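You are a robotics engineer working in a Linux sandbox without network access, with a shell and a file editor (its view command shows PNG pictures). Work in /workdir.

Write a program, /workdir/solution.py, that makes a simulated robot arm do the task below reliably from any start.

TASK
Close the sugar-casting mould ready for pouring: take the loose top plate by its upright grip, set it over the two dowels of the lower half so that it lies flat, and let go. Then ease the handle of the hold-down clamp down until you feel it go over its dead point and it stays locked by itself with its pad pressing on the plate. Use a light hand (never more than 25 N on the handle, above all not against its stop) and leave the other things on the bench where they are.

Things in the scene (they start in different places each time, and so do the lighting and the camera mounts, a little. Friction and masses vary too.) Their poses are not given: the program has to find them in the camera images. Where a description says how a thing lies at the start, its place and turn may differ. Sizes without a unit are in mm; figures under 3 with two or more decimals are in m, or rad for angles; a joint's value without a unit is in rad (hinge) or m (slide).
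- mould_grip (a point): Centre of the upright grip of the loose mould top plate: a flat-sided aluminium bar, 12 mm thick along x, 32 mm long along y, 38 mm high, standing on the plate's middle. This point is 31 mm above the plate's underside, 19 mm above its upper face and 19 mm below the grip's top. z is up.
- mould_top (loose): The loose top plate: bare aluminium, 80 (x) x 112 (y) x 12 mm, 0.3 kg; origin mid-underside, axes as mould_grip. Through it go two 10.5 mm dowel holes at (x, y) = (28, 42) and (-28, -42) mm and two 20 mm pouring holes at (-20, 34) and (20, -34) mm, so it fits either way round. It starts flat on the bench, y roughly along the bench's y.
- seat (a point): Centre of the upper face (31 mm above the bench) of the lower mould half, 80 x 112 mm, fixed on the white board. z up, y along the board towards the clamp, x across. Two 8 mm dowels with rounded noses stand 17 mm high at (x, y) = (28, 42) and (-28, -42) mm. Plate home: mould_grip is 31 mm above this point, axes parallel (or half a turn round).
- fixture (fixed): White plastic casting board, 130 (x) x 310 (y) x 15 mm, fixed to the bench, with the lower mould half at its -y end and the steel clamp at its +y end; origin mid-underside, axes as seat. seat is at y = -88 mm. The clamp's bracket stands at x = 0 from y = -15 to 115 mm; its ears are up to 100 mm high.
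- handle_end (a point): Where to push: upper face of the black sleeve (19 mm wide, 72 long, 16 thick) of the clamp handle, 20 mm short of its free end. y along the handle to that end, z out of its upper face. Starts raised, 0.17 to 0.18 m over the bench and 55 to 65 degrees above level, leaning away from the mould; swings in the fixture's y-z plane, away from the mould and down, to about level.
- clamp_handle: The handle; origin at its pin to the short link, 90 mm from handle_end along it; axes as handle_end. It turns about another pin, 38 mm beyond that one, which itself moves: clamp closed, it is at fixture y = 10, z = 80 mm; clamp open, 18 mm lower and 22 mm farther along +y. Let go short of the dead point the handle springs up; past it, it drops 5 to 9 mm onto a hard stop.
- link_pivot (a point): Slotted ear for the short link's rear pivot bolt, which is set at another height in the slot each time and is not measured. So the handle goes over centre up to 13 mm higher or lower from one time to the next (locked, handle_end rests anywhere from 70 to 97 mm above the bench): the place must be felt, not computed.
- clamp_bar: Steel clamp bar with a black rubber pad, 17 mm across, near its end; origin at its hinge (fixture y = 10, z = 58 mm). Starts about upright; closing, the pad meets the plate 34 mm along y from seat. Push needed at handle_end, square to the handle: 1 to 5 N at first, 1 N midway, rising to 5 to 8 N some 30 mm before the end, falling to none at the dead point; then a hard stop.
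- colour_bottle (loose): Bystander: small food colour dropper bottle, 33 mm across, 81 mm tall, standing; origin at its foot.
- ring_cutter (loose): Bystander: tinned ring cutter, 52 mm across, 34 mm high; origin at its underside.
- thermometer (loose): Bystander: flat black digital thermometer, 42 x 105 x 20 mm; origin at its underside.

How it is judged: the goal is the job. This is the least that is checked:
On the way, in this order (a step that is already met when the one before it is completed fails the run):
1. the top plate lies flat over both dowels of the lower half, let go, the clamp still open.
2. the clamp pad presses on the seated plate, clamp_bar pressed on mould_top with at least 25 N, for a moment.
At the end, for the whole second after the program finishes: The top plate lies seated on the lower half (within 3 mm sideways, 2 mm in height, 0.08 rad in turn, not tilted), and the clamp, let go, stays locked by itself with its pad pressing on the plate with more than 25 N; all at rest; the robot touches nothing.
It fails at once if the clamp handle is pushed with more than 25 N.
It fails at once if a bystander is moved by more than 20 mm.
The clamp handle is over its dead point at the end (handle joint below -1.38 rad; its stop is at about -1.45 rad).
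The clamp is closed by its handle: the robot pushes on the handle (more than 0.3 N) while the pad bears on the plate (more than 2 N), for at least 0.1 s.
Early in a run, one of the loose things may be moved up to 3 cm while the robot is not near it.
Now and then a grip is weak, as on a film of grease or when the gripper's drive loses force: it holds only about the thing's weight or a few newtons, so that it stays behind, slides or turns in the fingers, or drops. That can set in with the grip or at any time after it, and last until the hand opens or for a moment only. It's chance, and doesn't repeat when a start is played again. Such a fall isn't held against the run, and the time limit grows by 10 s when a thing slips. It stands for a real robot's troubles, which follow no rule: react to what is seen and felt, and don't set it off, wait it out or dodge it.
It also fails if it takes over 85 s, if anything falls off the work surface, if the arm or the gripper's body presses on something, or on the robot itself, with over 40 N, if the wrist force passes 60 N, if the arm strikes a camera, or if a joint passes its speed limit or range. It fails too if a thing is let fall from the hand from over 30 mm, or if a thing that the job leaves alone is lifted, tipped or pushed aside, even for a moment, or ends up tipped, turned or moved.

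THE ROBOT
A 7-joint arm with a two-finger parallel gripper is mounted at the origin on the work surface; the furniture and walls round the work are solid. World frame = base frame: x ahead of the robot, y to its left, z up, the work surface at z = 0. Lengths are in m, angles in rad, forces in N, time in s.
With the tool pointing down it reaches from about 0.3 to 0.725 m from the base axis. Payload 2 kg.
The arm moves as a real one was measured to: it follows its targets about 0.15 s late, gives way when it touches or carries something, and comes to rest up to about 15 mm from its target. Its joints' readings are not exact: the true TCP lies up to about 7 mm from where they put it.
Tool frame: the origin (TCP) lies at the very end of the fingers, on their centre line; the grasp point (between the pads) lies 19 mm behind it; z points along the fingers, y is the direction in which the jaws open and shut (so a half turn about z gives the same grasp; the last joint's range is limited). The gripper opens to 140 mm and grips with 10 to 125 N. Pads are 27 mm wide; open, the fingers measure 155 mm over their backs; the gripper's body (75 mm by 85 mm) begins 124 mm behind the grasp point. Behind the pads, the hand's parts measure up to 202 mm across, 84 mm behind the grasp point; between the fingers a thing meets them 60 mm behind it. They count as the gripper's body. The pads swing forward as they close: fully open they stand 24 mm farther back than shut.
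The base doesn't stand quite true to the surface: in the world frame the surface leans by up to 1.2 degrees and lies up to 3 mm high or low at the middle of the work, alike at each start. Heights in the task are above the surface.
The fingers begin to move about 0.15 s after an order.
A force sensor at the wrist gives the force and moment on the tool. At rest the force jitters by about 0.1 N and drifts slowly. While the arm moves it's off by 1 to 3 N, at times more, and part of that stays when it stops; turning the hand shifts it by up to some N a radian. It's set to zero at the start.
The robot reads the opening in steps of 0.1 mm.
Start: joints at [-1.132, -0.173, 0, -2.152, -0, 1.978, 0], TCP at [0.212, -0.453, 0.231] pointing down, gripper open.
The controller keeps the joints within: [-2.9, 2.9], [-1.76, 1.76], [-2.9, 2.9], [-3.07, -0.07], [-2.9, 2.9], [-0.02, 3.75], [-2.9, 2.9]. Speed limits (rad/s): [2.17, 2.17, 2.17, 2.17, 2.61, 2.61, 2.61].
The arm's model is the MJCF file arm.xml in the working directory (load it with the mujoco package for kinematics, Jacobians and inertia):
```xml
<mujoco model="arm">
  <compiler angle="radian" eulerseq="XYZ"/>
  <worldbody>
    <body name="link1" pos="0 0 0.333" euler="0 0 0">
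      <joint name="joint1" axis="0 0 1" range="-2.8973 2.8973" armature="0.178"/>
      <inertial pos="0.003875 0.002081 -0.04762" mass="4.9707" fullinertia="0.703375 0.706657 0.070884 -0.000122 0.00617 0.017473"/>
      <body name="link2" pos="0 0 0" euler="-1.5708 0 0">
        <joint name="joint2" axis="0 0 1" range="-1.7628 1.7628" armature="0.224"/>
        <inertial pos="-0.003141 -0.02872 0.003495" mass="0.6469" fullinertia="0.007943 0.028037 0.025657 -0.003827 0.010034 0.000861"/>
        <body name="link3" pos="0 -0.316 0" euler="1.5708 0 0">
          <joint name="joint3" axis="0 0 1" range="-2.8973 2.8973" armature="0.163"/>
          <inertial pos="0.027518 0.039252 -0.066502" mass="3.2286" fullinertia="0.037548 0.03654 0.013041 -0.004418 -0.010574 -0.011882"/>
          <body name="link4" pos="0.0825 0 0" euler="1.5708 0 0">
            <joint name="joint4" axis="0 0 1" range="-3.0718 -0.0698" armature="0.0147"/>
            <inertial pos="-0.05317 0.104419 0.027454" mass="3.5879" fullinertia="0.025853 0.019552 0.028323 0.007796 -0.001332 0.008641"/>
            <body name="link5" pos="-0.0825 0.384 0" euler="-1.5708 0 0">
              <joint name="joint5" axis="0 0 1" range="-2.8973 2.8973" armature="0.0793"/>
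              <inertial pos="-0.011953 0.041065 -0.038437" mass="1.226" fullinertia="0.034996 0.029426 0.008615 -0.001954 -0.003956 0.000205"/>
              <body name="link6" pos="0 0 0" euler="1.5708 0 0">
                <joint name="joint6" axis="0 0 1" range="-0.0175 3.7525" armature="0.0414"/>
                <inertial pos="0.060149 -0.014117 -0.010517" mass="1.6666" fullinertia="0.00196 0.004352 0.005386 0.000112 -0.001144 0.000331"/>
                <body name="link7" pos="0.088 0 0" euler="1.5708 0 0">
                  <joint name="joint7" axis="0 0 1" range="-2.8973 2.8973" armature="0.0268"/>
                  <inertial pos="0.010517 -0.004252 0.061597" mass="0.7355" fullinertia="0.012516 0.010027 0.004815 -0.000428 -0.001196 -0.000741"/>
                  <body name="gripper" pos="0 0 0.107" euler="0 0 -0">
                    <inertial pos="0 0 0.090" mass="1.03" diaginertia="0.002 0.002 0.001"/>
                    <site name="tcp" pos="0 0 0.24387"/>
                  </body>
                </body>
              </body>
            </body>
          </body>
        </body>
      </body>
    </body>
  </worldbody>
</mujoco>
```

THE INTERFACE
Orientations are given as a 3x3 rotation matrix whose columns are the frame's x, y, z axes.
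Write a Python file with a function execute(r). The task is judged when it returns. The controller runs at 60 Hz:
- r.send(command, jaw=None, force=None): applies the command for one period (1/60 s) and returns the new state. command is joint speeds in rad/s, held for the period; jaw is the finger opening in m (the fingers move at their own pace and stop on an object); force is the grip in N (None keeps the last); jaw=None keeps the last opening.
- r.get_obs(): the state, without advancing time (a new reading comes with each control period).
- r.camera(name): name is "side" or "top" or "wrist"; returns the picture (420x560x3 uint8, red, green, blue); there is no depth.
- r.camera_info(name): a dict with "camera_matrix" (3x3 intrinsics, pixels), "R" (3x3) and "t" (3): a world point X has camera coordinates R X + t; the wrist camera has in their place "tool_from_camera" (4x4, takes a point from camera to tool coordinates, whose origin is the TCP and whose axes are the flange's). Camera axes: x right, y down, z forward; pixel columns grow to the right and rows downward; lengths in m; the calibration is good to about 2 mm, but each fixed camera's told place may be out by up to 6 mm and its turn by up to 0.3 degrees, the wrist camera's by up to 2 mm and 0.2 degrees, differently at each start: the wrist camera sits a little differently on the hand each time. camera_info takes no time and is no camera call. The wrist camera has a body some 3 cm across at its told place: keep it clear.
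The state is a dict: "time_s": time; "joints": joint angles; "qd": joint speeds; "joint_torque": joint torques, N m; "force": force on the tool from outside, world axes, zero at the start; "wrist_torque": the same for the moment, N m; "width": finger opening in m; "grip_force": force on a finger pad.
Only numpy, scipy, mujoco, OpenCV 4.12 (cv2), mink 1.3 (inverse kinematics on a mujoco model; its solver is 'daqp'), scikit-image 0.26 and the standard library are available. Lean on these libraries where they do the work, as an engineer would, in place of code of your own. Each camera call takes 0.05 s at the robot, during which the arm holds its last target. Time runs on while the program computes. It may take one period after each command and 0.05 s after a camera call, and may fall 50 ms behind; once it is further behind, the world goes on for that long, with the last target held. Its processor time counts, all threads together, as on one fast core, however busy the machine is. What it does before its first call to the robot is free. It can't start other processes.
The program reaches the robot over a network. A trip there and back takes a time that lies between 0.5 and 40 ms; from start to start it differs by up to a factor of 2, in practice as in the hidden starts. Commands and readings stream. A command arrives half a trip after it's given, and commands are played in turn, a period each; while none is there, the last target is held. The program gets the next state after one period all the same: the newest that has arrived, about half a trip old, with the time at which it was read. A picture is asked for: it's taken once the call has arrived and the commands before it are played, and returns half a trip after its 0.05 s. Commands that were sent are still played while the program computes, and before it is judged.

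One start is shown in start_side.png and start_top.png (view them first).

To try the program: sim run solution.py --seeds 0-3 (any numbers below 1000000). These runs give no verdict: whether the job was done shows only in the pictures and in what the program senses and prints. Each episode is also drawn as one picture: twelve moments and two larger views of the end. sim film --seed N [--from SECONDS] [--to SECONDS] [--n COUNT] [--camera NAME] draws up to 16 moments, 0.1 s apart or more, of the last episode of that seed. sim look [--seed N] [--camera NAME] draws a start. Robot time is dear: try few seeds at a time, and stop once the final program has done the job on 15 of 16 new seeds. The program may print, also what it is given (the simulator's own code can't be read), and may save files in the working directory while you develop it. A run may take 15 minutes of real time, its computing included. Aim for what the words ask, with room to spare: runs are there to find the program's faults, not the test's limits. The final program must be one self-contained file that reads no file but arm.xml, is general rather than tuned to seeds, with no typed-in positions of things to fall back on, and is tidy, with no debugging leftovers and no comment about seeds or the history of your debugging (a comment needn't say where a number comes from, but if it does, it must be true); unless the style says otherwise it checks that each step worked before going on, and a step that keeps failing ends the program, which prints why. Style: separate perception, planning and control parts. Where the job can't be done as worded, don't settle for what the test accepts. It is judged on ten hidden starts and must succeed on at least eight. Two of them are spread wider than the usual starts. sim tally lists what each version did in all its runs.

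View /workdir/start_side.png

View /workdir/start_top.png

```bash
cd /workdir; ls -la; sim --help; nproc; python -V
```

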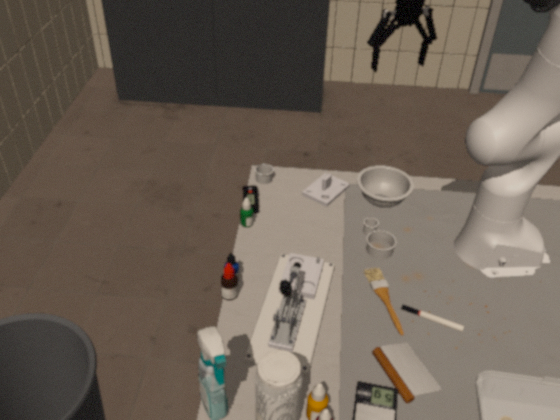

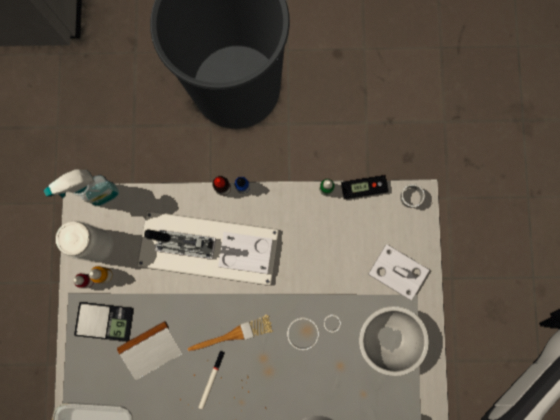

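```text
total 612
drwxr-xr-x  3 agent agent   4096 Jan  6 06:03 .
drwxr-xr-x 23 root  root    4096 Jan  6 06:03 ..
-rw-r--r--  1 agent agent   2536 Jan  1  1970 arm.xml
drwxr-xr-x  2 agent agent   4096 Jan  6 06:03 pics
-rw-r--r--  1 agent agent 343615 Jan  1  1970 start_side.png
-rw-r--r--  1 agent agent 265871 Jan  1  1970 start_top.png
usage: sim [-h] {run,look,film,tally} ...

positional arguments:
  {run,look,film,tally}

options:
  -h, --help            show this help message and exit
4
Python 3.13.15
```

```bash
cd /workdir; for c in run look film tally; do sim $c --help; done; ls pics; sim tally; python -c "import matplotlib; print('mpl')"; pip list 2>/dev/null
```

```bash
cd /workdir; for s in 0 1 2 3; do sim look --seed $s; done; sim look --seed 0 --camera wrist; ls pics
```

```text
usage: sim run [-h] [--seeds SEEDS] [--film] program

positional arguments:
  program

options:
  -h, --help     show this help message and exit
  --seeds SEEDS
  --film
usage: sim look [-h] [--seed SEED] [--camera CAMERA]

options:
  -h, --help       show this help message and exit
  --seed SEED
  --camera CAMERA
usage: sim film [-h] [--seed SEED] [--from START] [--to STOP] [--n N]
                [--camera CAMERA]

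options:
  -h, --help       show this help message and exit
  --seed SEED
  --from START
  --to STOP
  --n N
  --camera CAMERA
usage: sim tally [-h] [program]

positional arguments:
  program

options:
  -h, --help  show this help message and exit
no runs yet
Traceback (most recent call last):
  File "<string>", line 1, in <module>
    import matplotlib; print('mpl')
    ^^^^^^^^^^^^^^^^^
ModuleNotFoundError: No module named 'matplotlib'
```

```text
picture: /workdir/pics/look_1.png
picture: /workdir/pics/look_2.png
picture: /workdir/pics/look_3.png
picture: /workdir/pics/look_4.png
picture: /workdir/pics/look_5.png
look_1.png
look_2.png
look_3.png
look_4.png
look_5.png
```

View /workdir/pics/look_1.png

View /workdir/pics/look_2.png

View /workdir/pics/look_3.png

View /workdir/pics/look_5.png

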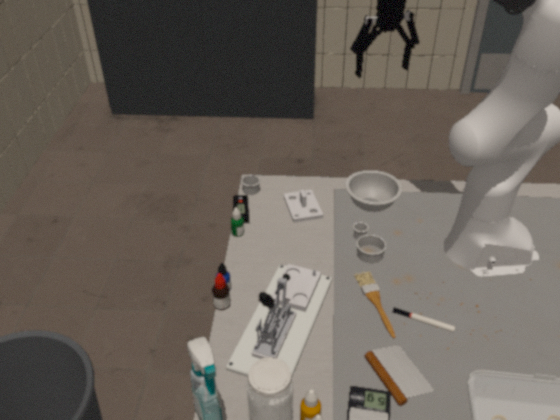

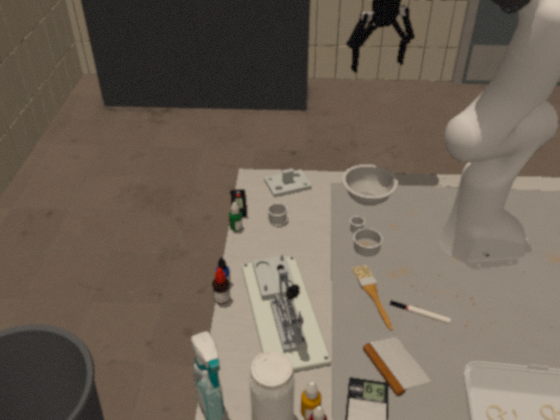

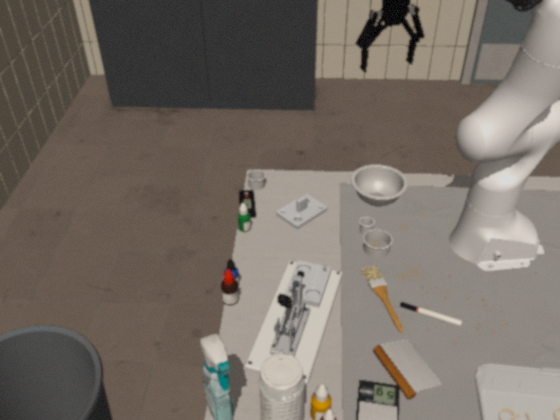

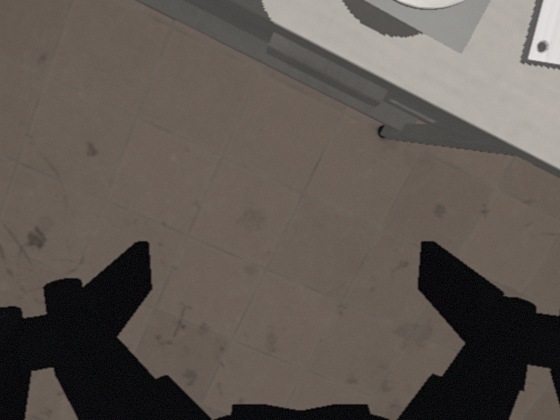

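```bash
cd /workdir; mkdir -p dev data; cat > dev/probe0.py <<'E'
import numpy as np, pickle, time, os
def execute(r):
    o=r.get_obs(); print(o)
    d={'obs':o}
    for n in ['side','top','wrist']:
        d[n]=r.camera(n); d[n+'_info']=r.camera_info(n); print(n,d[n+'_info'])
    k=len([f for f in os.listdir('data') if f.startswith('p0_')])
    pickle.dump(d,open(f'data/p0_{k}.pkl','wb'))
    print(r.get_obs())
E
sim run dev/probe0.py --seeds 0-1; ls data
```

```bash
cd /workdir; for s in 0 1 2 3 4 5 6 7 8 9 10 11; do sim look --seed $s --camera top; done; ls pics
```

```text
seed 0: ran (1.46 s)
  peaks (forces smoothed over 0.04 s; joint_speed as a share of its limit): {'wrist_N': 0.05, 'joint_speed': 0.0}
  printed:
    {'time_s': 0.0, 'joints': array([-1.13200338e+00, -1.74241560e-01,  6.20924957e-06, -2.15422413e+00,
            2.41994032e-08,  1.97842486e+00,  6.21451084e-06]), 'qd': array([-1.50715113e-03,  6.72062411e-05, -1.10145050e-03,  2.67099517e-04,
            7.70101651e-04,  2.45451778e-03,  2.38389030e-04]), 'joint_torque': array([  0.33653098, -25.49140715,   0.22813265,  24.35297211,
             0.67003967,   2.69921266,   0.02582297]), 'force': array([0., 0., 0.]), 'wrist_torque': array([-0.00384656, -0.0024881 , -0.00578584]), 'grip_force': 0.0, 'width': 0.13999999999999999}
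    side {'camera_matrix': array([[581.99292805,   0.        , 273.25843689],
           [  0.        , 581.99292805, 211.28799094],
           [  0.        ,   0.        ,   1.        ]]), 'R': array([[-0.99744072, -0.07133858,  0.00477644],
           [-0.04860468,  0.62755273, -0.77705544],
           [ 0.05243656, -0.7752989 , -0.62941403]]), 't': array([0.48288623, 0.09097705, 1.42211136])}
    top {'camera_matrix': array([[623.05989036,   0.        , 280.42959658],
           [  0.        , 623.05989036, 212.17426897],
           [  0.        ,   0.        ,   1.        ]]), 'R': array([[ 0.00266805, -0.99999345,  0.00244453],
           [-0.99215214, -0.0029527 , -0.12500168],
           [ 0.12500808, -0.00209184, -0.99215352]]), 't': array([0.07700912, 0.51326193, 1.37841765])}
    wrist {'camera_matrix': array([[401.98720579,   0.        , 274.0876381 ],
           [  0.        , 401.98720579, 211.43369351],
           [  0.        ,   0.        ,   1.        ]]), 'tool_from_camera': array([[-5.14635956e-04,  9.76825333e-01,  2.14037388e-01,
            -7.17937655e-02],
           [-9.99999839e-01, -4.51858542e-04, -3.42225268e-04,
             4.32285022e-03],
           [-2.37579689e-04, -2.14037530e-01,  9.76825409e-01,
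            -2.23988560e-01],
           [ 0.00000000e+00,  0.00000000e+00,  0.00000000e+00,
             1.00000000e+00]])}
    {'time_s': 0.1583, 'joints': array([-1.13200253e+00, -1.74237500e-01,  1.68592565e-06, -2.15422469e+00,
           -3.09543353e-06,  1.97843636e+00, -2.45471992e-07]), 'qd': array([ 0.0020863 ,  0.00028122, -0.00036643,  0.00017435, -0.00019642,
            0.00035329,  0.00105319]), 'joint_torque': array([  0.34797084, -25.48285987,   0.23086157,  24.3412951 ,
             0.66240394,   2.70182601,   0.02693946]), 'force': array([-0.105379  ,  0.12376907, -0.14339849]), 'wrist_torque': array([-0.01361611, -0.00282843, -0.00917035]), 'grip_force': 0.0, 'width': 0.13999999999999999}
seed 1: ran (1.46 s)
  peaks (forces smoothed over 0.04 s; joint_speed as a share of its limit): {'wrist_N': 0.05, 'joint_speed': 0.0}
  printed:
    {'time_s': 0.0, 'joints': array([-1.13199943e+00, -1.74237939e-01,  6.98504143e-07, -2.15422806e+00,
            1.14045518e-06,  1.97843532e+00, -1.59595657e-06]), 'qd': array([-0.00129511,  0.00060572,  0.00166506,  0.00152154,  0.00095212,
            0.00135385,  0.00065382]), 'joint_torque': array([  0.33748789, -25.48428685,   0.23155564,  24.36144803,
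             0.67638235,   2.70194735,   0.02571148]), 'force': array([0., 0., 0.]), 'wrist_torque': array([ 0.00570953, -0.01306314,  0.00386486]), 'grip_force': 0.0, 'width': 0.13999999999999999}
    side {'camera_matrix': array([[581.99292805,   0.        , 273.25843689],
           [  0.        , 581.99292805, 211.28799094],
           [  0.        ,   0.        ,   1.        ]]), 'R': array([[-0.99848897, -0.05424509,  0.00878902],
           [-0.04145652,  0.63858485, -0.76843396],
           [ 0.03607124, -0.76763719, -0.63986874]]), 't': array([0.47896027, 0.08298907, 1.44851376])}
    top {'camera_matrix': array([[623.05989036,   0.        , 280.42959658],
           [  0.        , 623.05989036, 212.17426897],
           [  0.        ,   0.        ,   1.        ]]), 'R': array([[-0.01912356, -0.99980393,  0.00513666],
           [-0.99474712,  0.0185096 , -0.10067551],
           [ 0.1005607 , -0.00703495, -0.99490605]]), 't': array([0.06980423, 0.47702229, 1.3864939 ])}
    wrist {'camera_matrix': array([[401.98720579,   0.        , 274.0876381 ],
           [  0.        , 401.98720579, 211.43369351],
           [  0.        ,   0.        ,   1.        ]]), 'tool_from_camera': array([[-5.14635956e-04,  9.76825333e-01,  2.14037388e-01,
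            -7.17937810e-02],
           [-9.99999839e-01, -4.51858542e-04, -3.42225268e-04,
             4.32262819e-03],
           [-2.37579689e-04, -2.14037530e-01,  9.76825409e-01,
            -2.23987426e-01],
           [ 0.00000000e+00,  0.00000000e+00,  0.00000000e+00,
             1.00000000e+00]])}
    {'time_s': 0.1583, 'joints': array([-1.13199584e+00, -1.74243509e-01,  5.52787615e-06, -2.15422299e+00,
           -6.54893162e-08,  1.97843437e+00, -8.27608578e-08]), 'qd': array([ 1.30625705e-03,  8.76659849e-04,  3.85427280e-04,  1.64336880e-03,
            1.60010169e-03, -6.81276554e-04, -8.90627408e-05]), 'joint_torque': array([ 3.53928505e-01, -2.54804894e+01,  2.11479738e-01,  2.43500118e+01,
            6.65787922e-01,  2.69613961e+00,  2.32478884e-02]), 'force': array([ 0.01422989,  0.18726077, -0.04627134]), 'wrist_torque': array([-0.00576077,  0.00515948,  0.00032177]), 'grip_force': 0.0, 'width': 0.13999999999999999}
2 run
p0_0.pkl
p0_1.pkl
```

```text
picture: /workdir/pics/look_6.png
picture: /workdir/pics/look_7.png
picture: /workdir/pics/look_8.png
picture: /workdir/pics/look_9.png
picture: /workdir/pics/look_10.png
picture: /workdir/pics/look_11.png
picture: /workdir/pics/look_12.png
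picture: /workdir/pics/look_13.png
picture: /workdir/pics/look_14.png
picture: /workdir/pics/look_15.png
picture: /workdir/pics/look_16.png
picture: /workdir/pics/look_17.png
look_1.png
look_10.png
look_11.png
look_12.png
look_13.png
look_14.png
look_15.png
look_16.png
look_17.png
look_2.png
look_3.png
look_4.png
look_5.png
look_6.png
look_7.png
look_8.png
look_9.png
```

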